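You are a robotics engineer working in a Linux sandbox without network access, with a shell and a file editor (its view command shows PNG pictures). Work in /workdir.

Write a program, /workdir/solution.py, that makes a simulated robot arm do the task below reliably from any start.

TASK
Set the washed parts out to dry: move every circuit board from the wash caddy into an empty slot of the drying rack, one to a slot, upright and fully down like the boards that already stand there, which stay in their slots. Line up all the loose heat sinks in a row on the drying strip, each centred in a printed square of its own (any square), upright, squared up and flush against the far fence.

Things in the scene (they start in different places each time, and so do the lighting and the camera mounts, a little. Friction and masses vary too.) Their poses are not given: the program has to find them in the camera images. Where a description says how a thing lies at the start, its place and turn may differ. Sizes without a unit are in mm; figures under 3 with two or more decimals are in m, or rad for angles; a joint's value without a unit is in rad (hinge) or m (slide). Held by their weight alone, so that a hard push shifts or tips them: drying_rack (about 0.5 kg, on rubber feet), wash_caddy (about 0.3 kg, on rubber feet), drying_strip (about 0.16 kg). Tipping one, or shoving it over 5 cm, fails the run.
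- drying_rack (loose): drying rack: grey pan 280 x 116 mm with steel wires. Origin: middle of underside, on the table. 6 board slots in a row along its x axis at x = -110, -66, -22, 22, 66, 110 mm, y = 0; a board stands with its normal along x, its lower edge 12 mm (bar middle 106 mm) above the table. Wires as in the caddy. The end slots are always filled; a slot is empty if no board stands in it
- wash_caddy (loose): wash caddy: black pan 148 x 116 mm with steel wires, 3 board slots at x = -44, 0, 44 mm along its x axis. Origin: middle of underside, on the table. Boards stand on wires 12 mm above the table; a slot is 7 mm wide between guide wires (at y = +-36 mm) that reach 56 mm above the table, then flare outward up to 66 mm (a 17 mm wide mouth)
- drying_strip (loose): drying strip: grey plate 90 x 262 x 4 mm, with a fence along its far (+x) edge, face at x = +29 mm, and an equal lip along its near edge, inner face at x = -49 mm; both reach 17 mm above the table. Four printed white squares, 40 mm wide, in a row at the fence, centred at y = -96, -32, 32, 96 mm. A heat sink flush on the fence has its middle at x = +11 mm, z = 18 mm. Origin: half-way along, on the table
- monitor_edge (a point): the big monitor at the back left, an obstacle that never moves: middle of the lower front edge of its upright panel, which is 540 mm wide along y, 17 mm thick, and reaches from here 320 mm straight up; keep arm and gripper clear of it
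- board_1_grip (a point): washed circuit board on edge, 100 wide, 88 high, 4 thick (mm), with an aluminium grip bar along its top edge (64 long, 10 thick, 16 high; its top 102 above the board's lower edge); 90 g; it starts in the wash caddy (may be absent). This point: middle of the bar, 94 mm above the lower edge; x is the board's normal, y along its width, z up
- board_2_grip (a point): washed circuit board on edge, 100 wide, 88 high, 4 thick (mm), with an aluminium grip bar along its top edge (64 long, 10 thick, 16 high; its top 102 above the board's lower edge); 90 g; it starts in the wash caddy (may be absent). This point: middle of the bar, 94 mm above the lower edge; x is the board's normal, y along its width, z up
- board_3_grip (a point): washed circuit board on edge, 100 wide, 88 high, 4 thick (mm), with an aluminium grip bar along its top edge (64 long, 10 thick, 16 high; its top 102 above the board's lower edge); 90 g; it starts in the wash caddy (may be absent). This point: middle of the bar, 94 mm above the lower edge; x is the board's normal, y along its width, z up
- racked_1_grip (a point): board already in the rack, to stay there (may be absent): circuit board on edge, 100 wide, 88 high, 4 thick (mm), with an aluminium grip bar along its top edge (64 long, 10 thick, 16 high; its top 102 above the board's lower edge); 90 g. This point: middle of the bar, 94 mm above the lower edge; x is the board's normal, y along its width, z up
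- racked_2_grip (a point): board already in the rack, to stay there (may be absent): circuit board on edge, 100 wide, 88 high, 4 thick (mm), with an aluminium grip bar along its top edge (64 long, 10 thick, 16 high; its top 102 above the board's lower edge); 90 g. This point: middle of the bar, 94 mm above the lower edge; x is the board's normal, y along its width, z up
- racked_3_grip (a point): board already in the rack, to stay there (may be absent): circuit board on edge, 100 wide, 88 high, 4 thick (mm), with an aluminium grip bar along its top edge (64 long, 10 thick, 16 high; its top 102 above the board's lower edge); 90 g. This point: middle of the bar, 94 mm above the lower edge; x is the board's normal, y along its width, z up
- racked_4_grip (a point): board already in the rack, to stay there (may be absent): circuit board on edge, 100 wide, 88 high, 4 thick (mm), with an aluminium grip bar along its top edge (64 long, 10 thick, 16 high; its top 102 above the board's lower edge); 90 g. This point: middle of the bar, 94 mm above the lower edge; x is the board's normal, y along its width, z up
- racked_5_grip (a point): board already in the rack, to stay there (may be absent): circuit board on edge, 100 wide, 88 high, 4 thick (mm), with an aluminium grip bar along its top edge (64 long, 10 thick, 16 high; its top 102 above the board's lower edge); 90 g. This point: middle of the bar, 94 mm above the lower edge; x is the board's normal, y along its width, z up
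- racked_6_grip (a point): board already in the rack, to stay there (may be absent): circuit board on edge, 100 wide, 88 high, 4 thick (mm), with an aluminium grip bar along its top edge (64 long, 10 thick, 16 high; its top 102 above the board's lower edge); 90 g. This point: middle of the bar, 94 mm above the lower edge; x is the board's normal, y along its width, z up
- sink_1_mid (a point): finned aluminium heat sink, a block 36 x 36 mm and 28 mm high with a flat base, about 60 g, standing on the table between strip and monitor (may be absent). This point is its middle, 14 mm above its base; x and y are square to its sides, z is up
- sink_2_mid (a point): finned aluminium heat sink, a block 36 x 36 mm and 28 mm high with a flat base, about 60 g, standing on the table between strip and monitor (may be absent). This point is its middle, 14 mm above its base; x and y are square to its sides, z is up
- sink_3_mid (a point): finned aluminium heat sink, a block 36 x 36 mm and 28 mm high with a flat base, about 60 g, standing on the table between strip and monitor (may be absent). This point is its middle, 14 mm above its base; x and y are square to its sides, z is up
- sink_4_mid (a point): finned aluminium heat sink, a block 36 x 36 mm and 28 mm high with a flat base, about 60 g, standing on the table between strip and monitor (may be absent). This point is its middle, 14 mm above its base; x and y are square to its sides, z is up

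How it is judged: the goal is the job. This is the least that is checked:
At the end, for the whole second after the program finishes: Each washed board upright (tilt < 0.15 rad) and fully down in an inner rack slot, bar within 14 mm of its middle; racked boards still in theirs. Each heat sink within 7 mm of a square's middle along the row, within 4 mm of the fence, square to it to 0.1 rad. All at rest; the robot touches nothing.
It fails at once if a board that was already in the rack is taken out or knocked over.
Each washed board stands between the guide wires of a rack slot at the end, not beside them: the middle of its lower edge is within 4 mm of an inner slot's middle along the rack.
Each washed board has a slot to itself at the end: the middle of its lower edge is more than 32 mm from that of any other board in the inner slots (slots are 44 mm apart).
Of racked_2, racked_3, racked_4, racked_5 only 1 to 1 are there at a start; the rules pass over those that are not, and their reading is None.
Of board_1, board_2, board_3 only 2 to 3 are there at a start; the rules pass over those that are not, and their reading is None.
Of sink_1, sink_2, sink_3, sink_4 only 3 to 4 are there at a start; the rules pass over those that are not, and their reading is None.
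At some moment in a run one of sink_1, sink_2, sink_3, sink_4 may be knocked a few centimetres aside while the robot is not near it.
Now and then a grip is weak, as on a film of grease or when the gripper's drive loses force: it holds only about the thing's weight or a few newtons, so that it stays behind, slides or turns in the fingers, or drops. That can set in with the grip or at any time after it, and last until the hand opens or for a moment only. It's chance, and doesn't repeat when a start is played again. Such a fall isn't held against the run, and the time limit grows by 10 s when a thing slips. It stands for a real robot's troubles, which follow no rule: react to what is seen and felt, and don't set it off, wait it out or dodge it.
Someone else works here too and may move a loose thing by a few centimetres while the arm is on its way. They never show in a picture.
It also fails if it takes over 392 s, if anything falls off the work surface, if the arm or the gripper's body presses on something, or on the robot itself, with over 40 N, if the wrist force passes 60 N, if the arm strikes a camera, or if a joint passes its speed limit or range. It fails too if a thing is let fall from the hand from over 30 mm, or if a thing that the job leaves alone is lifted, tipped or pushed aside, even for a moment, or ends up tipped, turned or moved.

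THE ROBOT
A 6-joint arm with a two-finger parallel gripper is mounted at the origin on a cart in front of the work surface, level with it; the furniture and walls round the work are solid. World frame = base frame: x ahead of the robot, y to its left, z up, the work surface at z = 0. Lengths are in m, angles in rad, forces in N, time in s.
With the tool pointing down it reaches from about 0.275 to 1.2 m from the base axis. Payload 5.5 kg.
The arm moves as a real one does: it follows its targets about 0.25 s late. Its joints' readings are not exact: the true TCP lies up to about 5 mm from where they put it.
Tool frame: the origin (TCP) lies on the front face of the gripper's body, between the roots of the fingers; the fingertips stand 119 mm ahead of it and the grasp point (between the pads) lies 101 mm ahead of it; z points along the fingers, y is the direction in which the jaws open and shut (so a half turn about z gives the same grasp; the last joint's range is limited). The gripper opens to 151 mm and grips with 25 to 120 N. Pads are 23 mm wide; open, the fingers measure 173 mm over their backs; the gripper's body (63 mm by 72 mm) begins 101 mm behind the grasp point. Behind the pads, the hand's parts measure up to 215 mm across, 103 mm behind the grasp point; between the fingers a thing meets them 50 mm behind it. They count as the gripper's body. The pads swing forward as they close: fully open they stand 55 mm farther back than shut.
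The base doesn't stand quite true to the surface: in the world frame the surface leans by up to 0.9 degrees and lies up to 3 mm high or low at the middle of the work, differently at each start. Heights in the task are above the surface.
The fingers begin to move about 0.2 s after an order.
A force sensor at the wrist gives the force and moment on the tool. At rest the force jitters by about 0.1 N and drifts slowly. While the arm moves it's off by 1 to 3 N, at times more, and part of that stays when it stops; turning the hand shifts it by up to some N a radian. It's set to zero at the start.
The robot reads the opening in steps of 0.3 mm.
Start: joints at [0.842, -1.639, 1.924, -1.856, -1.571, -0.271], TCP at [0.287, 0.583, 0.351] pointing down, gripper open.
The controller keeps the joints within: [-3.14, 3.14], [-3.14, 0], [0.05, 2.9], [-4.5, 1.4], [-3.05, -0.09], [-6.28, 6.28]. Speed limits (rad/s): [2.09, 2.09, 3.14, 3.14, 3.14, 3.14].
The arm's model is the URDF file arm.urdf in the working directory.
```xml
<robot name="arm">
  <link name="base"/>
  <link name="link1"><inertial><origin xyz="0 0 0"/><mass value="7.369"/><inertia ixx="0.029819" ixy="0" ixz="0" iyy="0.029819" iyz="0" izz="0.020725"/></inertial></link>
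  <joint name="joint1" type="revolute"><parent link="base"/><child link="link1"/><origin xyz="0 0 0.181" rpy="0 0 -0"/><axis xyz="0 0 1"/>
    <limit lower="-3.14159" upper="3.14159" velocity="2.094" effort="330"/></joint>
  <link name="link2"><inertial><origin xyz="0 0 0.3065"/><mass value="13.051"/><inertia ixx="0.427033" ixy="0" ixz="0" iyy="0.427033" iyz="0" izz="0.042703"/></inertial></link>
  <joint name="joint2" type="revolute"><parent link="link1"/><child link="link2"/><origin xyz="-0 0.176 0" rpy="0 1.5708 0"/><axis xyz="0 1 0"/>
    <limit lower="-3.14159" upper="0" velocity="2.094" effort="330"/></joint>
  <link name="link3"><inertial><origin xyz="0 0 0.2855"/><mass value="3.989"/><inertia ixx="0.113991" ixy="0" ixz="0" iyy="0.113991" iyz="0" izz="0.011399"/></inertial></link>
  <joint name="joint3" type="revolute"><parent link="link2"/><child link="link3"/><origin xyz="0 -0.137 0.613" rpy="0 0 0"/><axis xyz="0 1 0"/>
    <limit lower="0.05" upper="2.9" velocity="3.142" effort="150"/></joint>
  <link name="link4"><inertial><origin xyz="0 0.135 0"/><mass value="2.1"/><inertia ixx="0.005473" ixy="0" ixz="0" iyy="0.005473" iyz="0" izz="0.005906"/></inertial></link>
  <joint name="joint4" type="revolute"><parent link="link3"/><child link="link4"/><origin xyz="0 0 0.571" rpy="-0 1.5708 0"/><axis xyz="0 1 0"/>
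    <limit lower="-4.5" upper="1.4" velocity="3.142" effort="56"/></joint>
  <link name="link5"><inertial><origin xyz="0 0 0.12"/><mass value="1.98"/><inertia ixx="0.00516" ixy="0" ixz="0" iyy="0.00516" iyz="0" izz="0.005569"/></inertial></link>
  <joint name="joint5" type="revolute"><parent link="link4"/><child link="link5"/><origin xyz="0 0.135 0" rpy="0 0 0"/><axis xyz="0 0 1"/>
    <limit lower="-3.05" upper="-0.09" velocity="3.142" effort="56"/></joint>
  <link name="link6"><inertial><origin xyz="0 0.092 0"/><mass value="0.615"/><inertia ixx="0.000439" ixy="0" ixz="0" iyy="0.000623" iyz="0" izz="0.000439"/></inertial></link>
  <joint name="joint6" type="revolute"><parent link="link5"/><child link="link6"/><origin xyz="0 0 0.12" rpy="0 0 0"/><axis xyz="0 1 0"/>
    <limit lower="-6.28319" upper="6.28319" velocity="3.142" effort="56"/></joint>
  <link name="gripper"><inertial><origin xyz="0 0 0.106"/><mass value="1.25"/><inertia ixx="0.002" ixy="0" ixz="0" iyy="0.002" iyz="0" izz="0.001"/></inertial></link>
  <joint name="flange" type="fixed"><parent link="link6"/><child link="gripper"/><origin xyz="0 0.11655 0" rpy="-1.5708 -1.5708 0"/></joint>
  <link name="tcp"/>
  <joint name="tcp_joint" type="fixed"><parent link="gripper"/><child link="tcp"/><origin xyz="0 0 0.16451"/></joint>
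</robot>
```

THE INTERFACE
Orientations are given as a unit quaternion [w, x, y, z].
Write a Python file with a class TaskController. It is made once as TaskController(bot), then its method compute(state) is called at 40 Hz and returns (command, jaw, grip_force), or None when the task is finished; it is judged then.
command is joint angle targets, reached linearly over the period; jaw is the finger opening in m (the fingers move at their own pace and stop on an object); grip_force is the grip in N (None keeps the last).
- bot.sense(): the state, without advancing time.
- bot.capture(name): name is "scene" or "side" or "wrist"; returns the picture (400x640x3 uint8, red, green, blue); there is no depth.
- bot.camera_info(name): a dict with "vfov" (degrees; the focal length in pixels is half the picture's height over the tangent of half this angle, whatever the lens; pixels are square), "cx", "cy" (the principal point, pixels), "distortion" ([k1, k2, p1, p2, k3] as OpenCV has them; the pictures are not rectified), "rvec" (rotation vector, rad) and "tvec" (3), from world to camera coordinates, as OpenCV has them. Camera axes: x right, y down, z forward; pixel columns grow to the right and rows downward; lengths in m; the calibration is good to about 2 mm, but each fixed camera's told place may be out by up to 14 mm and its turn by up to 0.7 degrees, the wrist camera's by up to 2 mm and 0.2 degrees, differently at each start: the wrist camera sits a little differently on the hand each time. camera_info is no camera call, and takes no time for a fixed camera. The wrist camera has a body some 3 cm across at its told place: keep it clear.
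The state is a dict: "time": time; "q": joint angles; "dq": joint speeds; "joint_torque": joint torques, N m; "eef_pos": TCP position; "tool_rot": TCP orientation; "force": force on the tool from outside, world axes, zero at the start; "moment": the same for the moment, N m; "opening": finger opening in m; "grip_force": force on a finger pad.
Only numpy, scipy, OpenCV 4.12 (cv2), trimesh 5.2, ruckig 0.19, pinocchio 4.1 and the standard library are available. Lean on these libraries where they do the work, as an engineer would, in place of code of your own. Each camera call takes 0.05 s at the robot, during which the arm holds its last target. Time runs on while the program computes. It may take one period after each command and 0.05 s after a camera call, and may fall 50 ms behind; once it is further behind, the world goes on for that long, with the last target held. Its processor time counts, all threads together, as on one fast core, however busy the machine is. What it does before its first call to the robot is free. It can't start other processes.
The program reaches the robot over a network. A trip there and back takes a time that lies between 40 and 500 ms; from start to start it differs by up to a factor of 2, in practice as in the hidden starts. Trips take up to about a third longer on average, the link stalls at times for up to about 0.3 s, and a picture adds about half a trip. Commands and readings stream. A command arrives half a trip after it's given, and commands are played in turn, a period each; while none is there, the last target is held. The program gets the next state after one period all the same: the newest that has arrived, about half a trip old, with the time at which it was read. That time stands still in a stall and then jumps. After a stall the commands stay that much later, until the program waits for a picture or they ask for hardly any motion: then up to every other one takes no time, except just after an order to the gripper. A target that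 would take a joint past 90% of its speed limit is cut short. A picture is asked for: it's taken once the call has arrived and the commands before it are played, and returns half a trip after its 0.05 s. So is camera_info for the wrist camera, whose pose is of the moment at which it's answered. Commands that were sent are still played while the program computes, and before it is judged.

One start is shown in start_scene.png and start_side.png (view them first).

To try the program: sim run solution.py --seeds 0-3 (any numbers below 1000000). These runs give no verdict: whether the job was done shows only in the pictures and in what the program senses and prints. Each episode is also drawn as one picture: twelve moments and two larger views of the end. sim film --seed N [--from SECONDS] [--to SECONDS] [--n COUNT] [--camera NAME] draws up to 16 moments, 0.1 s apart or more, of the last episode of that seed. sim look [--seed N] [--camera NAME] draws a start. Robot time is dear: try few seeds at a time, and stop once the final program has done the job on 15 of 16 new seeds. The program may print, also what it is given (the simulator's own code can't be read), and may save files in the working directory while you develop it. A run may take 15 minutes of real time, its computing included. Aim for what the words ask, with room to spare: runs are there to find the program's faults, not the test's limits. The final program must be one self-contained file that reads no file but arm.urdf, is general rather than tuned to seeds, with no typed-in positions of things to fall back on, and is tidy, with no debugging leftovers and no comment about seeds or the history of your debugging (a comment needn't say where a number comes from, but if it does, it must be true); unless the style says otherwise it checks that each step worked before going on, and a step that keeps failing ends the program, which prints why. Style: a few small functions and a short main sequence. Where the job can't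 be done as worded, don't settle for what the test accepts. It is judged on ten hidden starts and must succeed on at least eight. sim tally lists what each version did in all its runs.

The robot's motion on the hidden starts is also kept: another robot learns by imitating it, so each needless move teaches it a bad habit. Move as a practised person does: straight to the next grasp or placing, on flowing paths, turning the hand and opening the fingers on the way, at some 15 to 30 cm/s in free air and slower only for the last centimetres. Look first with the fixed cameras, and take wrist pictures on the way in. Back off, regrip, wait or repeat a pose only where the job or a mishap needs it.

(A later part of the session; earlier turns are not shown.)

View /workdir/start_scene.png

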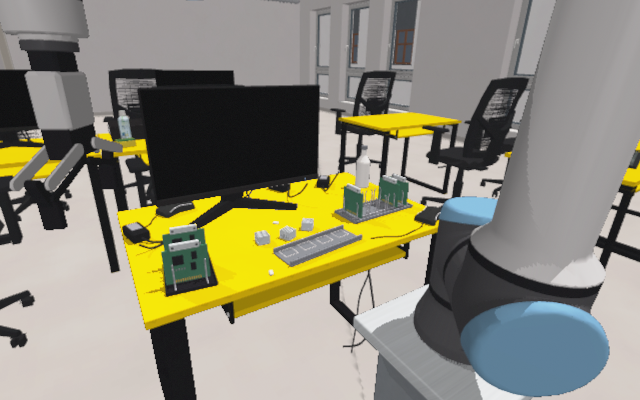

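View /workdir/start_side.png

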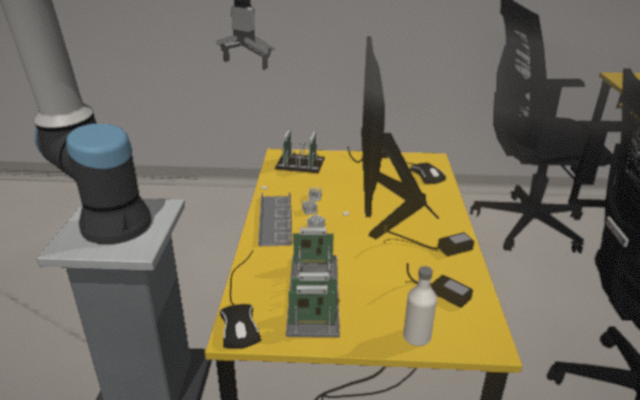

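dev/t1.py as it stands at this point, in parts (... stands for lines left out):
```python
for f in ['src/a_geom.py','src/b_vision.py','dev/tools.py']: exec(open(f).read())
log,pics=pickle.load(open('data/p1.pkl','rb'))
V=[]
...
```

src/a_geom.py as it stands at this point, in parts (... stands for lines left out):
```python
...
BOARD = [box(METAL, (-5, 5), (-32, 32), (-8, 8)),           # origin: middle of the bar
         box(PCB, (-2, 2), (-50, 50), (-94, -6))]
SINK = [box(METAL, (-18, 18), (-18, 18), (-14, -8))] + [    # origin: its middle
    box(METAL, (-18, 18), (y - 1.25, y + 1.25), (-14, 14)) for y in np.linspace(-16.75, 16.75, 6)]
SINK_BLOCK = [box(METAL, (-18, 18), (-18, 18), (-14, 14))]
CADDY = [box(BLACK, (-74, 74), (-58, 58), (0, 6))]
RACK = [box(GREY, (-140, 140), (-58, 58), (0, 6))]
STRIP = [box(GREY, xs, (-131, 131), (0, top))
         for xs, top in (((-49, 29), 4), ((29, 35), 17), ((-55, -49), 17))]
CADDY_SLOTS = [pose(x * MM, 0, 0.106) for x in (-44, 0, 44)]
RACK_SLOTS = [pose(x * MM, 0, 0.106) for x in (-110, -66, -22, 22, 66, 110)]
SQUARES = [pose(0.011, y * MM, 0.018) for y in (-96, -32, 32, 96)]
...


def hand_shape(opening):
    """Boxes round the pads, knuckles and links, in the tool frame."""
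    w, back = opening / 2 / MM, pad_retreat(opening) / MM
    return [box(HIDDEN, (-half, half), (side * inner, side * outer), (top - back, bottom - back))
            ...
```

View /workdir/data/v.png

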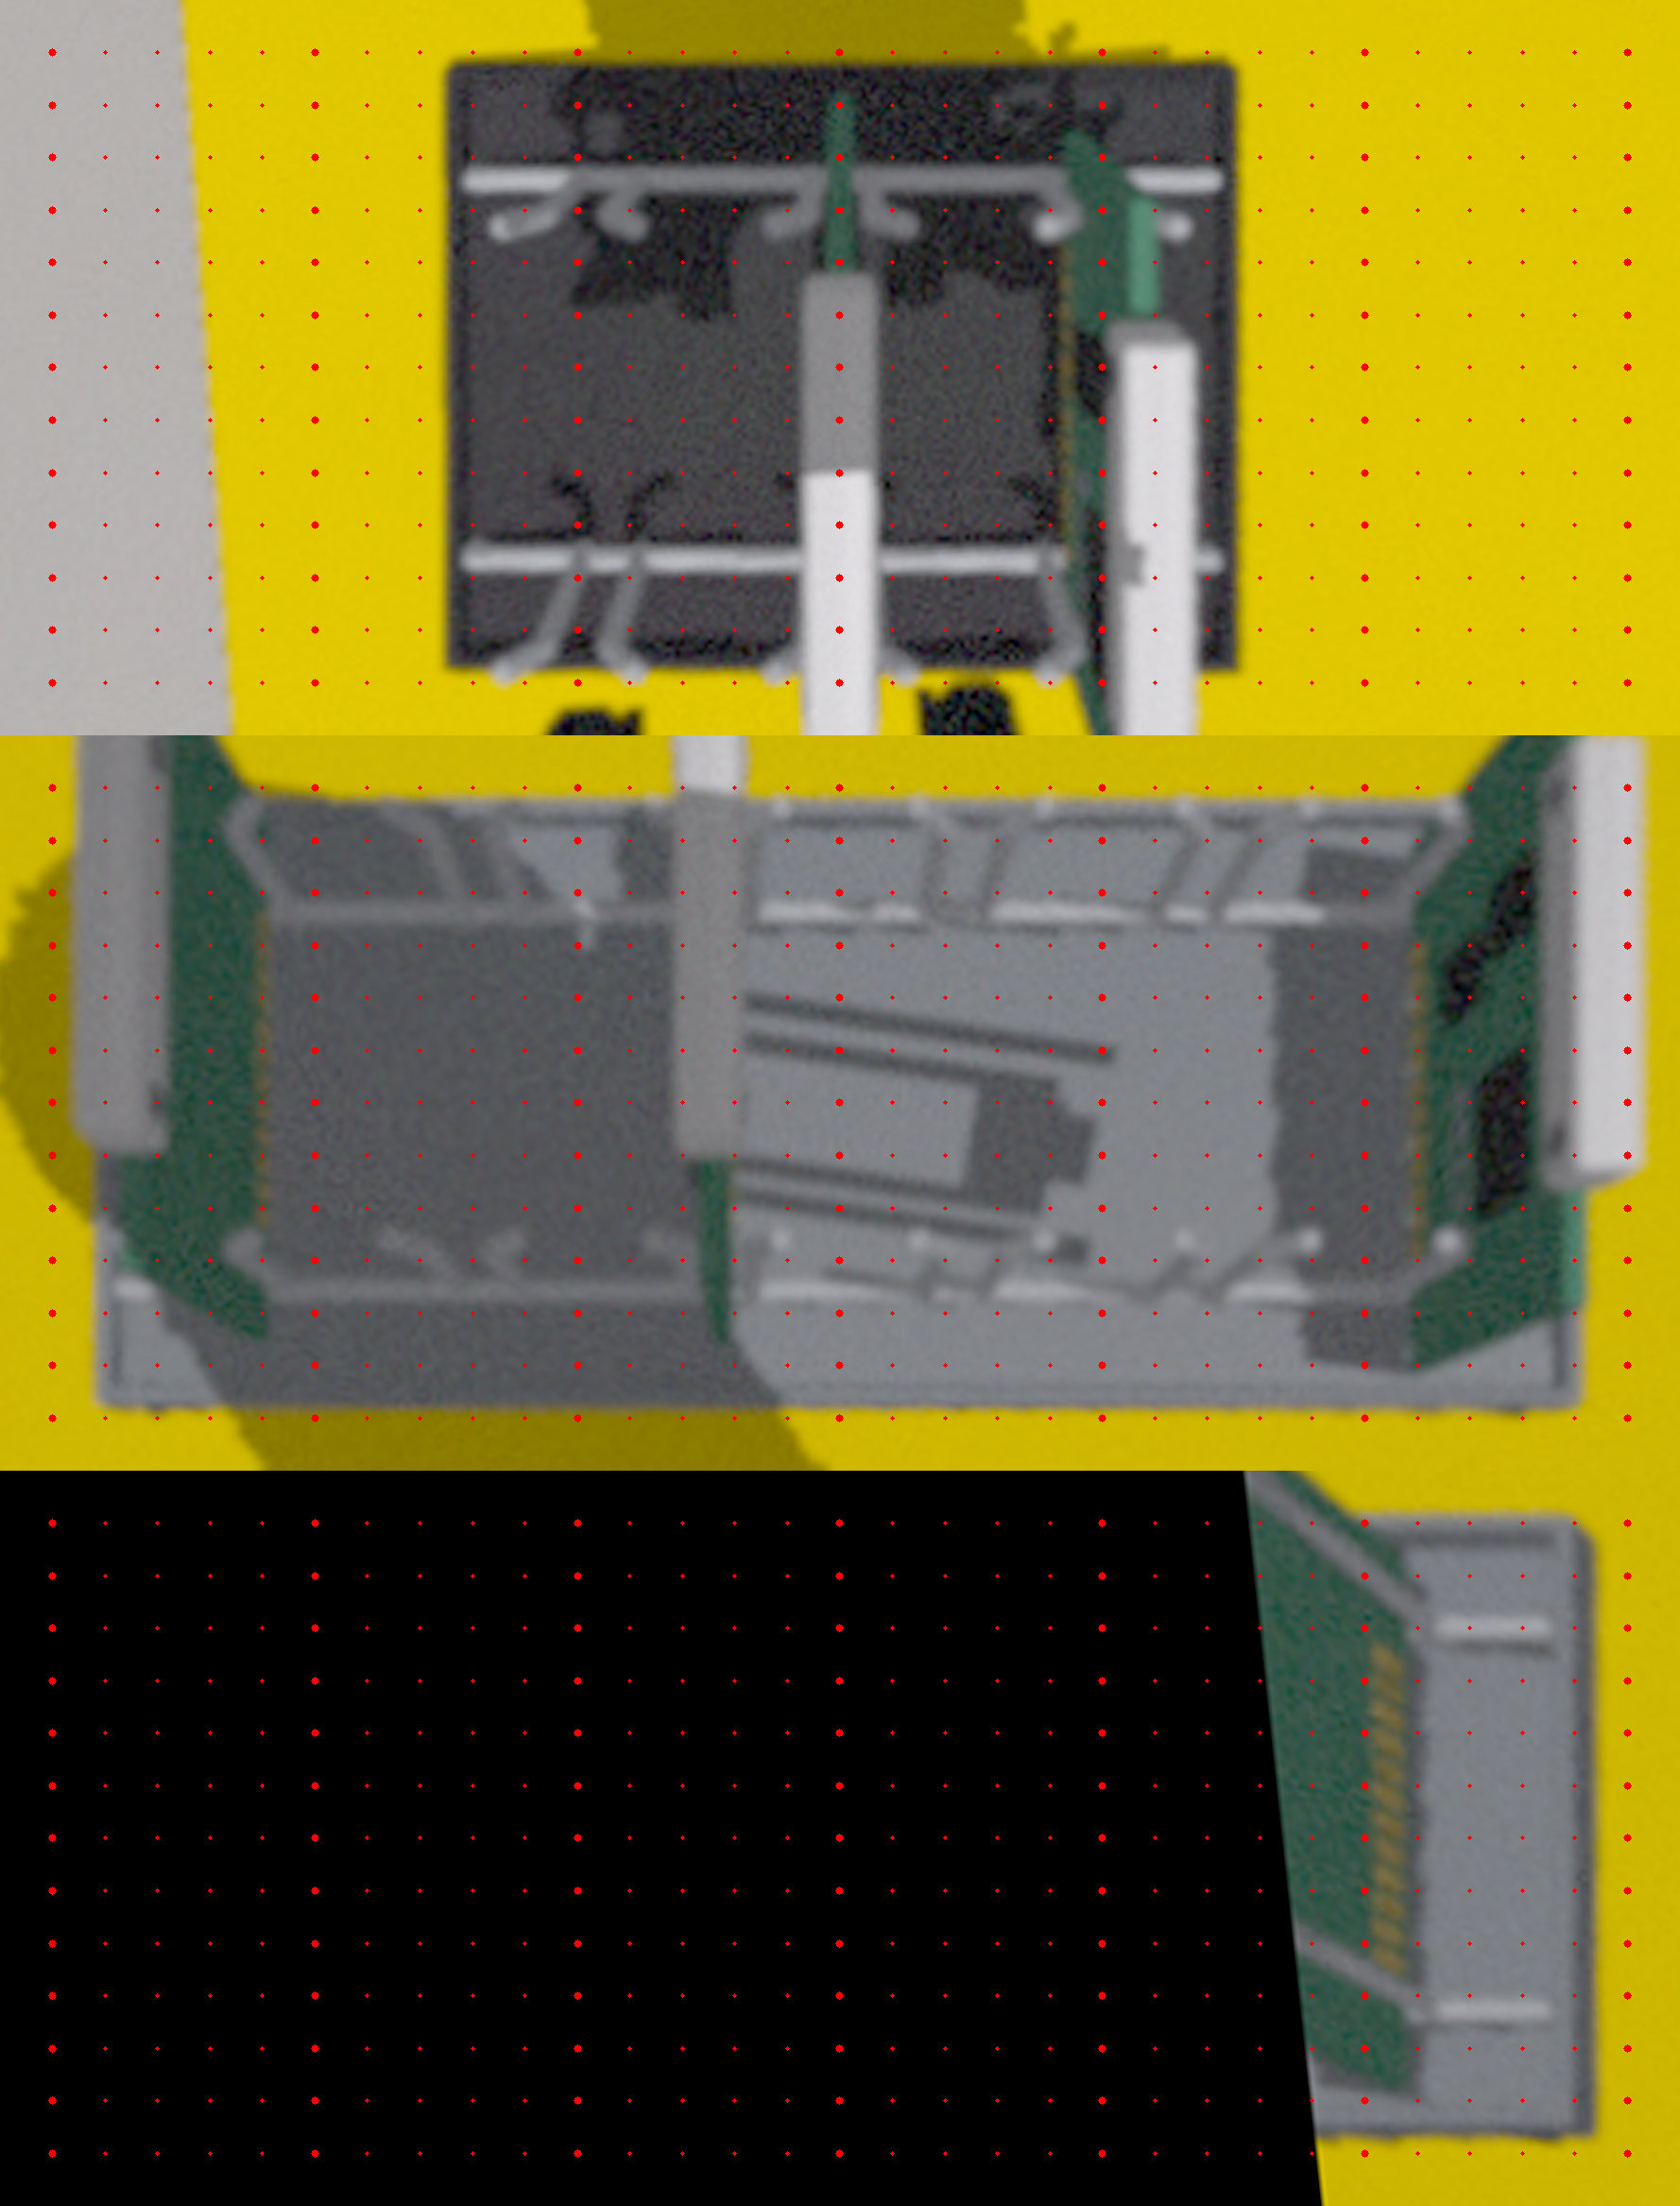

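```bash
cd /workdir; python - <<'E'
s=open('src/a_geom.py').read()
s=s.replace('''(y - 1.25, y + 1.25), (-14, 14)) for y in np.linspace(-16.75, 16.75, 6)]''','''(y - 1.4, y + 1.4), (-14, 14)) for y in np.linspace(-16.6, 16.6, 6)]''')
s=s.replace("(-74, 74), (-58, 58), (0, 6)","(-75, 75), (-58, 58), (0, 10)").replace("(-140, 140), (-58, 58), (0, 6)","(-141, 141), (-58, 58), (0, 10)")
s=s.replace('''CADDY_SLOTS =''','''PRINT = [box(WHITE, xs, (y + y0, y + y1), (4, 4.2)) for y in (-96, -32, 32, 96)
         for xs, y0, y1 in (((-10, 29), -21, -19), ((-10, 29), 19, 21), ((-10.3, -8.3), -19, 19))]
MONITOR = [box(BLACK, (0, 17), (-270, 270), (0, 320))]
CADDY_SLOTS =''',1)
open('src/a_geom.py','w').write(s)
E
cat > src/c_world.py <<'E'


# ------------------------------------------------------------------ what stands where

ON_TABLE = (0.03, 0.03, 0.003, 0.006, 0.006, 0.2)       # freedoms of a holder, for fit()
IN_SLOT = (0.003, 0.01, 0.0015, 0.01, 0.04, 0.03)       # of a board in its slot
STANDING = (0.01, 0.01, 0.0012, 0.005, 0.005, 0.2)      # of a heat sink on its base


def boards_at(poses):
    return [b for T in poses for b in placed(BOARD, T)]


def sinks_at(poses):
    return [b for T in poses for b in placed(SINK_BLOCK, T)]


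def grid(*ranges):
    return np.stack(np.meshgrid(*(np.arange(*r) for r in ranges), indexing="ij"), -1)


def back_project(view, pixels, height):
    rays, eye = view.rays(pixels), view.camera[:3, 3]
    return eye + rays * (height - eye[2]) / np.minimum(rays[:, 2:], -1e-3)


def table_mask(view):
    """The pixels within the outline of the work surface."""
    pixels = np.argwhere(view.kind[::2, ::2, YELLOW] > 0.7)[:, ::-1] * 2
    ground = back_project(view, pixels, 0.0)
    pixels = pixels[np.linalg.norm(ground, axis=1) < 1.1]
    out = np.zeros(view.rgb.shape[:2], np.uint8)
    if len(pixels) > 2:
        cv2.fillConvexPoly(out, cv2.convexHull(pixels.astype(np.int32)), 1)
    return out


def green_places(view, known=()):
    """Rough places of the patches of circuit board that the known boxes do not explain."""
    green = (view.kind[..., GREEN] > 0.5) & (view.linear[..., GREEN] > 12) & (view.mask(known) == 0)
    _, _, stats, centres = cv2.connectedComponentsWithStats(green.astype(np.uint8))
    places = back_project(view, centres[1:], 0.05)
    area = stats[1:, cv2.CC_STAT_AREA] * (np.linalg.norm(places - view.camera[:3, 3], axis=1) / view.focal) ** 2
    keep = (area > 4e-4) & (np.linalg.norm(places, axis=1) < 1.1)
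    return places[keep]


def find_monitor(views):
    """The panel's place: the one that is dark inside and light just outside in all the views."""
    def outline(out):
        return np.array([(0, side * (0.27 + out), z) for side in (-1, 1) for z in (0.03, 0.1, 0.2, 0.29)]
                        + [(0, y, z) for y in (-0.24, -0.16, 0.16, 0.24) for z in (-out, 0.32 + out)])

    def best(places, blur):
        score = 0
        for view in views:
            dark = cv2.GaussianBlur((view.rgb.max(2) < 75).astype(np.float32), (0, 0), blur)
            inside, outside = (sample(dark, view.project(places[:, None] + points)).mean(1)
                               for points in (outline(-0.015), outline(0.015) - (0.015, 0, 0)))
            score = score + 2 * inside - outside
        return places[score.argmax()]

    rough = best(grid((0.3, 1.2, 0.025), (-0.6, 0.6, 0.04), (0, 0.2, 0.03)).reshape(-1, 3), 4)
    return pose(*best(rough + grid(*[(-0.04, 0.041, 0.005)] * 3).reshape(-1, 3), 1.5))


class Holder:
    """The caddy or the rack, and the boards that stand in it (slot number -> pose)."""

    def __init__(self, name, pan, slots, filled):
        self.name, self.pan, self.slots, self.pose = name, pan, slots, None
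        self.filled, self.boards = filled, {}

    def shape(self):
        return self.pan + boards_at(self.slots[i] for i in self.filled)

    def slot(self, i):
        return self.pose @ self.slots[i]

    def boxes(self):
        return placed(self.pan, self.pose) + boards_at(self.boards.values())


class World:
    """Everything that has been seen, kept up to date from each new picture."""

    def __init__(self, scene, side):
        self.heights = {}
        self.caddy = Holder("caddy", CADDY, CADDY_SLOTS, [0, 1, 2])
        self.rack = Holder("rack", RACK, RACK_SLOTS, [0, 5])
        self.find_holders(scene)
        middle = (self.caddy.pose[:3, 3] + self.rack.pose[:3, 3]) / 2
        rough, _ = search(scene, STRIP, turns(pose(*middle), 0.45, 0.15), 0.2, 0.012)
        self.strip, _ = search(scene, STRIP, turns(rough, 0.1, 0.05), 0.02, 0.004)
        self.monitor = find_monitor([scene, side])
        self.sinks = self.sink_places(scene)

    def find_holders(self, scene):
        """Caddy and rack are the two groups of green; their outlines tell which is which."""
        places = green_places(scene)
        if len(places) < 2:
            raise Failure("the caddy and the rack are not both in the scene picture")
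        left = places[:, 1] > (places[:, 1].min() + places[:, 1].max()) / 2
        groups = [pose(*places[part].mean(0)[:2]) for part in (left, ~left)]
        caddy, rack = ([search(scene, holder.shape(), turns(T, 1.5, 0.2), 0.07, 0.01) for T in groups]
                       for holder in (self.caddy, self.rack))
        pair = max((caddy[0], rack[1]), (caddy[1], rack[0]), key=lambda p: p[0][1] + p[1][1])
        for holder, (T, _) in zip((self.caddy, self.rack), pair):
            holder.pose, _ = search(scene, holder.shape(), turns(T, 0.15, 0.05), 0.016, 0.004)
            holder.boards = {i: holder.slot(i) for i in holder.filled}

    def on_table(self, T, height=0.0):
        """T set level on the table, a plane through the heights measured so far."""
        x, y = T[:2, 3]
        rows = [((1, p[0] - x, p[1] - y), p[2], 0.001) for p in self.heights.values()]
        rows += [((1, 0, 0), 0, 0.006), ((0, 1, 0), 0, 0.007), ((0, 0, 1), 0, 0.007)]
        A, b, sigma = (np.array(column) for column in zip(*rows))
        z, slope_x, slope_y = np.linalg.lstsq(A / sigma[:, None], b / sigma, rcond=None)[0]
        return pose(x, y, z + height, slope_y, -slope_x) @ pose(rz=heading(T))

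    def boxes(self):
        return self.caddy.boxes() + self.rack.boxes() + placed(STRIP, self.strip)

    def see_holder(self, view, holder):
        """Measure a holder and the boards in it."""
        rough, _ = search(view, holder.shape(), turns(self.on_table(holder.pose), 0.3, 0.1), 0.07, 0.007)
        T, _ = search(view, holder.shape(), turns(rough, 0.06, 0.03), 0.006, 0.003)
        for margin in (0.004, 0.0015):
            boards = self.see_boards(view, holder, T)
            T, quality = fit(view, holder.pan, T, ON_TABLE, blinds(boards_at(boards.values()), margin),
                             prior=self.on_table(T))
        note(holder.name, T, quality, holder.pose, {i: pv(inv(T @ holder.slots[i]) @ B) for i, B in boards.items()})
        if quality < 0.6:
            return False
        holder.pose, holder.boards, holder.filled = T, boards, list(boards)
        self.heights[holder.name] = T[:3, 3]
        return True

    def see_boards(self, view, holder, T):
        boards, log = {}, []
        for i, slot in enumerate(holder.slots):
            board, quality = fit(view, BOARD, T @ slot, IN_SLOT, placed(holder.pan, T), (8, 5, 3, 2))
            log.append(round(quality, 2))
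            if quality > 0.5:
                boards[i] = board
        note("  slots", log)
        return boards

    def see_strip(self, view):
        """Measure the strip."""
        cover = blinds(sinks_at(self.sinks), 0.004)
        rough, _ = search(view, STRIP, turns(self.on_table(self.strip), 0.3, 0.075), 0.07, 0.007)
        T, _ = search(view, STRIP, turns(rough, 0.05, 0.025), 0.006, 0.002)
        T, _ = fit(view, STRIP, T, ON_TABLE, cover, (8, 4), self.on_table(T))
        T, quality = fit(view, STRIP + PRINT, T, ON_TABLE, cover, (4, 2, 2), self.on_table(T))
        note("strip", T, quality, self.strip)
        if quality < 0.5:
            return False
        self.sinks = [T @ inv(self.strip) @ S if self.on_strip(S) else S for S in self.sinks]
        self.strip, self.heights["strip"] = T, T[:3, 3]
        return True

    def on_strip(self, sink):
        x, y, _ = apply(inv(self.strip), sink[:3, 3])
        return -0.05 < x < 0.03 and abs(y) < 0.131

    def sink_places(self, view):
        """Rough places on the table where a heat sink would fill unexplained grey pixels."""
        grey = ((view.kind[..., YELLOW] < 0.5) & (view.kind[..., GREEN] < 0.5) & (view.rgb[..., 2] > 45)
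                & (table_mask(view) > view.mask(blinds(self.boxes(), 0.002) + view.hand))).astype(np.float32)
        body = np.array([(0.014 * np.cos(a), 0.014 * np.sin(a), z)
                         for a in np.arange(8) * np.pi / 4 for z in (-0.011, 0.011)] + [(0, 0, 0)])
        pixels = np.argwhere(grey[::2, ::2] > 0)[:, ::-1] * 2
        places = back_project(view, pixels, self.on_table(self.strip, 0.014)[2, 3])
        pixels, found = view.project(places[:, None] + body), []
        while len(places) and len(found) < 6:
            score = sample(cv2.GaussianBlur(grey, (0, 0), 0.004 * view.focal / view.camera[2, 3] / 2), pixels).mean(1)
            if score.max() < 0.7:
                break
            found.append(self.on_table(pose(*places[score.argmax()]), 0.014))
            grey[view.mask(sinks_at(found[-1:])) > 0] = 0
        return found

    def see_sinks(self, view):
        """Measure the heat sinks in view."""
        seen = []
        for place in self.sink_places(view):
            rough, _ = search(view, SINK_BLOCK, turns(place, 0.75, 0.15), 0.009, 0.003)
            rough, _ = fit(view, SINK_BLOCK, rough, STANDING, (), (5, 3), self.on_table(rough, 0.014))
            T, quality = max((fit(view, SINK, rough @ pose(rz=a), STANDING, (), (3, 2, 2)) for a in (0, np.pi / 2)),
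                             key=lambda r: r[1])
            note("  sink", T, quality)
            if quality > 0.45:
                seen.append(T)
        cover = view.mask(view.hand)
        unseen = [S for S in self.sinks if all(apart(S, T) > 0.045 for T in seen)
                  and (self.on_strip(S) or not in_plain_view(view, cover, S, 0.04))]
        self.sinks = seen + unseen
        return seen


def in_plain_view(view, cover, T, radius):
    pixels = view.project(T[:3, 3] + CORNERS * (radius, radius, 0))
    return view.contains(pixels).all() and sample(cover, pixels[None]).sum() <= 2
E
cat > src/d_arm.py <<'E'


# ------------------------------------------------------------------ the arm

FAST, BRISK, SLOW = 0.28, 0.16, 0.05        # m/s: free air, near things, last centimetres
TURN_RATE = 1.6                             # rad/s
LEAD = 0.12                                 # s: commands lead the path to offset the arm's lag
GRIP_FORCE = 25.0
CONTACT_FORCE = 9.0
CAMERA_DOWN = pose(rx=np.pi)


class Arm:
    """Motions and gripper orders, written as generators that yield once per period."""

    def __init__(self, bot):
        self.bot, self.model = bot, pin.buildModelFromUrdf("arm.urdf")
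        self.data, self.frame = self.model.createData(), self.model.getFrameId("tcp")
        self.state = bot.sense()
        self.q = self.command = np.array(self.state["q"])
        self.jaw, self.force = self.state["opening"], GRIP_FORCE
        self.lens = bot.camera_info("wrist")
        self.mount = inv(self.forward(self.q)) @ camera_pose(self.lens)

    def forward(self, q):
        pin.framesForwardKinematics(self.model, self.data, q)
        return self.data.oMf[self.frame].homogeneous

    @property
    def tool(self):
        return self.forward(self.q)

    def inverse(self, T, q):
        for _ in range(3):
            jacobian = pin.computeFrameJacobian(self.model, self.data, q, self.frame)
            q = q + np.linalg.solve(jacobian, offset(self.forward(q), T))
        return q

    def plan(self, legs):
        """Joint targets along straight legs (pose, speed), with the corners rounded off."""
        path, start = [self.q], self.tool
        for goal, speed in legs:
            step = offset(start, goal)
            seconds = max(np.linalg.norm(step[:3]) / speed, np.linalg.norm(step[3:]) / TURN_RATE)
            for share in np.linspace(0, 1, int(np.ceil(seconds / DT)) + 1)[1:]:
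                path.append(self.inverse(start @ pose(*step * share), path[-1]))
            start = goal
        path = np.pad(path, ((9, 9), (0, 0)), "edge")
        for width in (13, 7):
            path = uniform_filter1d(path, width, axis=0, mode="nearest")
        limits = self.model.lowerPositionLimit + 0.02, self.model.upperPositionLimit - 0.02
        if np.any(path < limits[0]) or np.any(path > limits[1]):
            raise Failure("a move would leave the joints' range")
        return path

    def move(self, *legs, stop=lambda: False):
        """Follow the legs; brake if `stop` says so.  Returns whether the end was reached."""
        path = self.plan(legs)
        speed, index, rate = np.gradient(path, DT, axis=0), 0.0, 1.0
        while index < len(path) - 1 and rate > 0:
            if rate < 1 or stop():
                rate = max(rate - 0.25, 0)
            index = min(index + rate, len(path) - 1)
            i = int(index)
            self.q = path[i] + (index - i) * DT * speed[i]
            self.command = self.q + LEAD * rate * speed[i]
            yield
        self.command = self.q
        return rate == 1

    def until(self, condition, seconds):
        """Hold still until the condition is met, for `seconds` at most."""
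        for _ in range(round(seconds / DT)):
            if condition():
                return True
            yield
        return False

    def lagging(self):
        return np.linalg.norm(self.state["eef_pos"] - self.tool[:3, 3])

    def touch(self):
        """A test for a force that was not there when the test was made."""
        rest = np.array(self.state["force"])
        return lambda: abs(self.state["force"][2] - rest[2]) > CONTACT_FORCE

    def look(self):
        """A wrist picture, taken as soon as the arm has caught up with its target."""
        yield from self.until(lambda: False, 0.2)
        picture = self.bot.capture("wrist")
        self.state = self.bot.sense()
        note("look lag %.2f" % (self.lagging() * 1000))
        tool = self.forward(np.array(self.state["q"]))
        return View(picture, self.lens, tool @ self.mount, placed(hand_shape(self.state["opening"]), tool))

    def look_from(self, name):
        info = self.bot.camera_info(name)
        return View(self.bot.capture(name), info, camera_pose(info))

    def grip(self, width):
        """Close the fingers; returns whether they hold something of that width."""
        self.jaw = 0.0
        yield from self.until(lambda: self.state["grip_force"] > 0.5 * self.force
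                              or self.state["opening"] < width - 0.004, 2.0)
        return abs(self.state["opening"] - width) < 0.004

    def release(self, opening):
        held, self.jaw = self.state["opening"], opening
        yield from self.until(lambda: self.state["opening"] > min(held + 0.002, opening - 0.001), 2.0)


def camera_pose(info):
    return inv(pose(*info["tvec"], *info["rvec"]))
E
cat > src/e_task.py <<'E'


# ------------------------------------------------------------------ the job

BOARD_OPEN, SINK_OPEN = 0.026, 0.05


def nearest_turn(tools, wanted):
    """The tool pose whose camera side points most nearly the wanted way."""
    return max(tools, key=lambda T: T[:2, 0] @ wanted)


def board_tool(bar, wanted):
    return nearest_turn([bar @ pose(rz=a) @ CAMERA_DOWN @ pose(z=-GRASP) for a in (np.pi / 2, -np.pi / 2)], wanted)


def sink_tool(sink, wanted):
    return nearest_turn([sink @ pose(z=0.008, rz=a * np.pi / 2) @ CAMERA_DOWN @ pose(z=-GRASP + pad_retreat(0.036))
                         for a in range(4)], wanted)


def move_board(arm, world, lead_in):
    caddy, rack = world.caddy, world.rack
    arm.jaw = BOARD_OPEN
    i = max(caddy.boards, key=lambda i: caddy.slot(i)[0, 3]) if "caddy" in world.heights else 1
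    yield from arm.move(*lead_in, (shifted(board_tool(caddy.slot(i), (0, -1)), z=0.06), FAST))
    world.see_holder((yield from arm.look()), caddy)
    i = min(caddy.boards, key=lambda i: apart(caddy.slot(i), arm.tool))
    bar = caddy.boards.pop(i)
    caddy.filled.remove(i)
    bar = world.on_table(bar, 0) @ pose(z=bar[2, 3] - world.on_table(bar)[2, 3])
    tool = board_tool(bar, (0, -1))
    ok = yield from arm.move((shifted(tool, z=0.045), BRISK), (shifted(tool, z=0.012), BRISK), (tool, SLOW), stop=arm.touch())
    ok2 = yield from arm.grip(0.01)
    note("grip", ok, ok2, arm.state["opening"], arm.state["force"])
    hold = inv(tool) @ bar
    j = min((j for j in range(6) if j not in rack.boards), key=lambda j: rack.slot(j)[1, 3])
    ok = yield from arm.move((shifted(tool, z=0.05), BRISK), (shifted(tool, z=0.125), FAST),
                        (shifted(board_tool(rack.slot(j), (-1, 0)), z=0.118), FAST), stop=lambda: arm.state["opening"] < 0.006)
    view = yield from arm.look()
    if not ok or arm.state["opening"] < 0.006:
        arm.look_from("scene")
        raise Failure("lost board")
    held, q = fit(view, BOARD, arm.tool @ hold, (0.002, 0.002, 0.002, 0.02, 0.003, 0.003), (), (8, 5, 3, 2))
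    note("held", q, pv(inv(arm.tool @ hold) @ held))
    view.hand += blinds(placed(BOARD, held), 0.002)
    world.see_holder(view, rack)
    world.see_sinks(view)
    j = min((j for j in range(6) if j not in rack.boards), key=lambda j: apart(rack.slot(j), arm.tool))
    goal = max([rack.slot(j) @ pose(rz=a) for a in (0, np.pi)], key=lambda T: T[:3, 0] @ held[:3, 0])
    tool = goal @ inv(held) @ arm.tool
    ok = yield from arm.move((shifted(tool, z=0.108), BRISK), (tool @ pose(z=-0.065), BRISK), (tool @ pose(z=-0.012), 0.09), (tool @ pose(z=-0.004), SLOW), stop=arm.touch())
    yield from probe(arm, tool, (0, 0, 1))
    yield from arm.release(BOARD_OPEN)
    rack.boards[j] = rack.slot(j)
    rack.filled.append(j)
    return [(shifted(tool, z=0.07), BRISK)]


def probe(arm, tool, axis):
    yield from arm.until(lambda: False, 0.6)
    f0, log = np.array(arm.state["force"]), []
    def stop():
        d = (inv(tool) @ arm.forward(arm.state["q"]))[:3, 3] @ axis
        log.append((round(d * 1000, 1), *(arm.state["force"] - f0).round(1).tolist()))
        return np.linalg.norm(arm.state["force"] - f0) > 2.0
    yield from arm.move((tool @ pose(*np.array(axis) * 0.005), 0.003), stop=stop)
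    yield from arm.until(lambda: stop() and False, 0.5)
    note("probe", f0, [tuple(map(float, l)) for l in log[-44::4]])


def move_sink(arm, world, lead_in):
    arm.jaw = BOARD_OPEN
    loose = [S for S in world.sinks if not world.on_strip(S)]
    S = min(loose, key=lambda S: S[1, 3])
    arm.jaw = SINK_OPEN
    yield from arm.move(*lead_in, (shifted(sink_tool(S, (-1, 0)), z=0.125), FAST))
    view = yield from arm.look()
    world.see_strip(view)
    seen = world.see_sinks(view)
    S = min(seen, key=lambda S: apart(S, arm.tool))
    world.sinks = [T for T in world.sinks if T is not S]
    tool = sink_tool(S, (-1, 0))
    ok = yield from arm.move((shifted(tool, z=0.05), FAST), (shifted(tool, z=0.012), BRISK), (tool, SLOW), stop=arm.touch())
    ok2 = yield from arm.grip(0.036)
    note("grip", ok, ok2, arm.state["opening"], arm.state["force"])
    hold = inv(tool) @ S
    square = [Q for Q in SQUARES if all(apart(world.strip @ Q, T) > 0.04 for T in world.sinks)][0]
    ok = yield from arm.move((shifted(tool, z=0.06), BRISK), (shifted(sink_tool(world.strip @ square, (-1, 0)), z=0.045), FAST),
                             stop=lambda: arm.state["opening"] < 0.03)
    view = yield from arm.look()
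    if not ok or arm.state["opening"] < 0.03:
        arm.look_from("scene")
        raise Failure("lost sink")
    held, q = fit(view, SINK, arm.tool @ hold, (0.002, 0.002, 0.001, 0.005, 0.005, 0.005), placed(STRIP, world.strip), (5, 3, 2))
    note("held", q, pv(inv(hold) @ inv(arm.tool) @ held), "tool frame", (inv(arm.tool) @ held - hold)[:3, 3] * 1000)
    view.hand += blinds(placed(SINK_BLOCK, held), 0.002)
    world.see_strip(view)
    goal = max([world.strip @ square @ pose(rz=a * np.pi / 2) for a in range(4)], key=lambda T: T[:3, 0] @ held[:3, 0])
    tool = goal @ inv(held) @ arm.tool
    ok = yield from arm.move((tool @ pose(0.004, 0, -0.02), BRISK), (tool @ pose(0.003, 0, -0.003), SLOW), stop=arm.touch())
    if len([T for T in world.sinks if world.on_strip(T)]) % 2:
        yield from probe(arm, tool @ pose(z=-0.003), (-1, 0, 0))
    else:
        yield from probe(arm, tool @ pose(0.003), (0, 0, 1))
    yield from arm.release(SINK_OPEN)
    world.sinks.append(goal)
    return [(shifted(tool, z=0.06), BRISK)]


def job(arm):
    world = World(arm.look_from("scene"), arm.look_from("side"))
    note("world", world.caddy.pose, world.rack.pose, world.strip, world.monitor, *world.sinks)
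    lead_in = []
    while world.caddy.boards:
        lead_in = yield from move_board(arm, world, lead_in)
    while any(not world.on_strip(S) for S in world.sinks):
        lead_in = yield from move_sink(arm, world, lead_in)
    middle = (world.strip[:3, 3] + world.rack.pose[:3, 3]) / 2
    yield from arm.move(*lead_in, (pose(middle[0] + 0.02, middle[1], 0.38, rz=np.pi) @ CAMERA_DOWN, FAST))
    view = yield from arm.look()
    world.see_holder(view, world.rack)
    world.see_strip(view)
    arm.look_from("scene")


class TaskController:
    def __init__(self, bot):
        self.arm = Arm(bot)
        self.steps = job(self.arm)

    def compute(self, state):
        self.arm.state = state
        try:
            next(self.steps)
        except StopIteration:
            return None
        except Failure as reason:
            print("Stopped:", reason)
            return None
        return self.arm.command, self.arm.jaw, self.arm.force
E
cat > dev/hooks.py <<'E'


import pickle, time, traceback, os
np.set_printoptions(precision=3,suppress=True,linewidth=250)
NOW=[0]; REC={'views':[],'log':[],'notes':[]}
def pv(T): return '[%.1f %.1f %.1f | %.3f %.3f %.3f]'%(*T[:3,3]*1000,*Rotation.from_matrix(T[:3,:3]).as_euler('xyz'))
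def note(*a):
    s='%6.1f '%NOW[0]+' '.join(pv(x) if getattr(x,'shape',0)==(4,4) else '%.3f'%x if isinstance(x,float) else str(x) for x in a)
    REC['notes'].append(s)
_vi=View.__init__
def _init(self,picture,info,camera,hand=()):
    REC['views'].append((NOW[0],picture,info,camera,[tuple(b) for b in hand])); note('VIEW',len(REC['views'])-1); _vi(self,picture,info,camera,hand)
View.__init__=_init
_TC=TaskController
class TaskController(_TC):
    def compute(self,state):
        NOW[0]=state['time']
        try: out=_TC.compute(self,state)
        except Exception: note(traceback.format_exc()); print(traceback.format_exc()); out=None
        REC['log'].append((state,out))
        if out is None:
            tag='%d'%(time.time()*10%1e7); pickle.dump(REC,open('data/run_%s.pkl'%tag,'wb')); open('data/run_%s.txt'%tag,'w').write('\n'.join(REC['notes'])+'\n'); print('TAG',tag)
        return out
E
cat > dev/build.sh <<'E'
cd /workdir; cat src/*.py > dev/core.py; cat dev/core.py dev/hooks.py > dev/devsol.py
E
cat > dev/lib.py <<'E'
import os;os.system('sh /workdir/dev/build.sh')
exec(open('dev/core.py').read());exec(open('dev/tools.py').read())
def pv(T): return '[%.1f %.1f %.1f | %.3f %.3f %.3f]'%(*T[:3,3]*1000,*Rotation.from_matrix(T[:3,:3]).as_euler('xyz'))
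def note(*a): print(*(pv(x) if getattr(x,'shape',0)==(4,4) else '%.3f'%x if isinstance(x,float) else str(x) for x in a))
def load(tag):
    R=pickle.load(open('data/run_%s.pkl'%tag,'rb'));return R
def mkview(r): return View(r[1],r[2],r[3],[Box(*b) for b in r[4]])
E
cat > dev/t4.py <<'E'
exec(open('dev/lib.py').read())
ims=[]
for f in sorted(glob.glob('data/p0_*')):
    d=pickle.load(open(f,'rb'));sc,si=[View(d[n],d[n+'_i'],camera_pose(d[n+'_i'])) for n in('scene','side')]
    t=time.process_time();w=World(sc,si);note(time.process_time()-t,w.caddy.pose,w.rack.pose,w.strip,w.monitor,*w.sinks)
    for v in (sc,si): ims.append(draw(v,w.boxes()+sinks_at(w.sinks)+placed(MONITOR,w.monitor))[100:700,200:1000])
show(ims)
E
python dev/t4.py
```

View /workdir/data/v.png

```text
0.299 [-72.9 -69.6 0.0 | 0.000 0.000 -1.050] [313.8 -403.9 0.0 | 0.000 0.000 0.500] [264.4 -176.7 0.0 | 0.000 0.000 0.400] [695.0 160.0 115.0 | 0.000 0.000 0.000] [552.3 -297.1 14.0 | 0.000 0.000 0.000] [509.2 446.0 14.0 | 0.000 0.000 0.000] [670.2 390.0 14.0 | 0.000 0.000 0.000] [564.4 -169.6 14.0 | 0.000 0.000 0.000] [457.7 146.6 14.0 | 0.000 0.000 0.000] [448.6 80.9 14.0 | 0.000 0.000 0.000]
0.262 [242.4 226.2 0.0 | 0.000 0.000 -0.800] [579.7 -224.2 0.0 | 0.000 0.000 1.400] [463.1 121.0 0.0 | 0.000 0.000 -0.100] [705.0 175.0 105.0 | 0.000 0.000 0.000] [646.7 363.1 14.0 | 0.000 0.000 0.000] [558.8 188.5 14.0 | 0.000 0.000 0.000] [578.5 261.1 14.0 | 0.000 0.000 0.000] [635.9 325.6 14.0 | 0.000 0.000 0.000] [561.3 51.8 14.0 | 0.000 0.000 0.000] [555.5 -34.3 14.0 | 0.000 0.000 0.000]
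0.262 [476.3 414.9 0.0 | 0.000 0.000 -0.100] [314.1 -271.9 0.0 | 0.000 0.000 -1.450] [427.2 71.5 0.0 | 0.000 0.000 -0.000] [705.0 175.0 110.0 | 0.000 0.000 0.000] [564.0 -306.7 14.0 | 0.000 0.000 0.000] [804.7 -377.8 14.0 | 0.000 0.000 0.000] [533.1 33.4 14.0 | 0.000 0.000 0.000] [580.8 249.0 14.0 | 0.000 0.000 0.000] [543.2 -232.5 14.0 | 0.000 0.000 0.000] [534.5 142.6 14.0 | 0.000 0.000 0.000]
0.245 [249.8 93.1 0.0 | 0.000 0.000 -1.000] [543.9 -246.3 0.0 | 0.000 0.000 1.650] [444.8 35.4 0.0 | 0.000 0.000 -0.000] [710.0 175.0 105.0 | 0.000 0.000 0.000] [660.7 269.7 14.0 | 0.000 0.000 0.000] [417.7 -365.3 14.0 | 0.000 0.000 0.000] [566.6 142.0 14.0 | 0.000 0.000 0.000] [550.6 207.4 14.0 | 0.000 0.000 0.000] [534.9 42.3 14.0 | 0.000 0.000 0.000] [786.3 -368.4 14.0 | 0.000 0.000 0.000]
```

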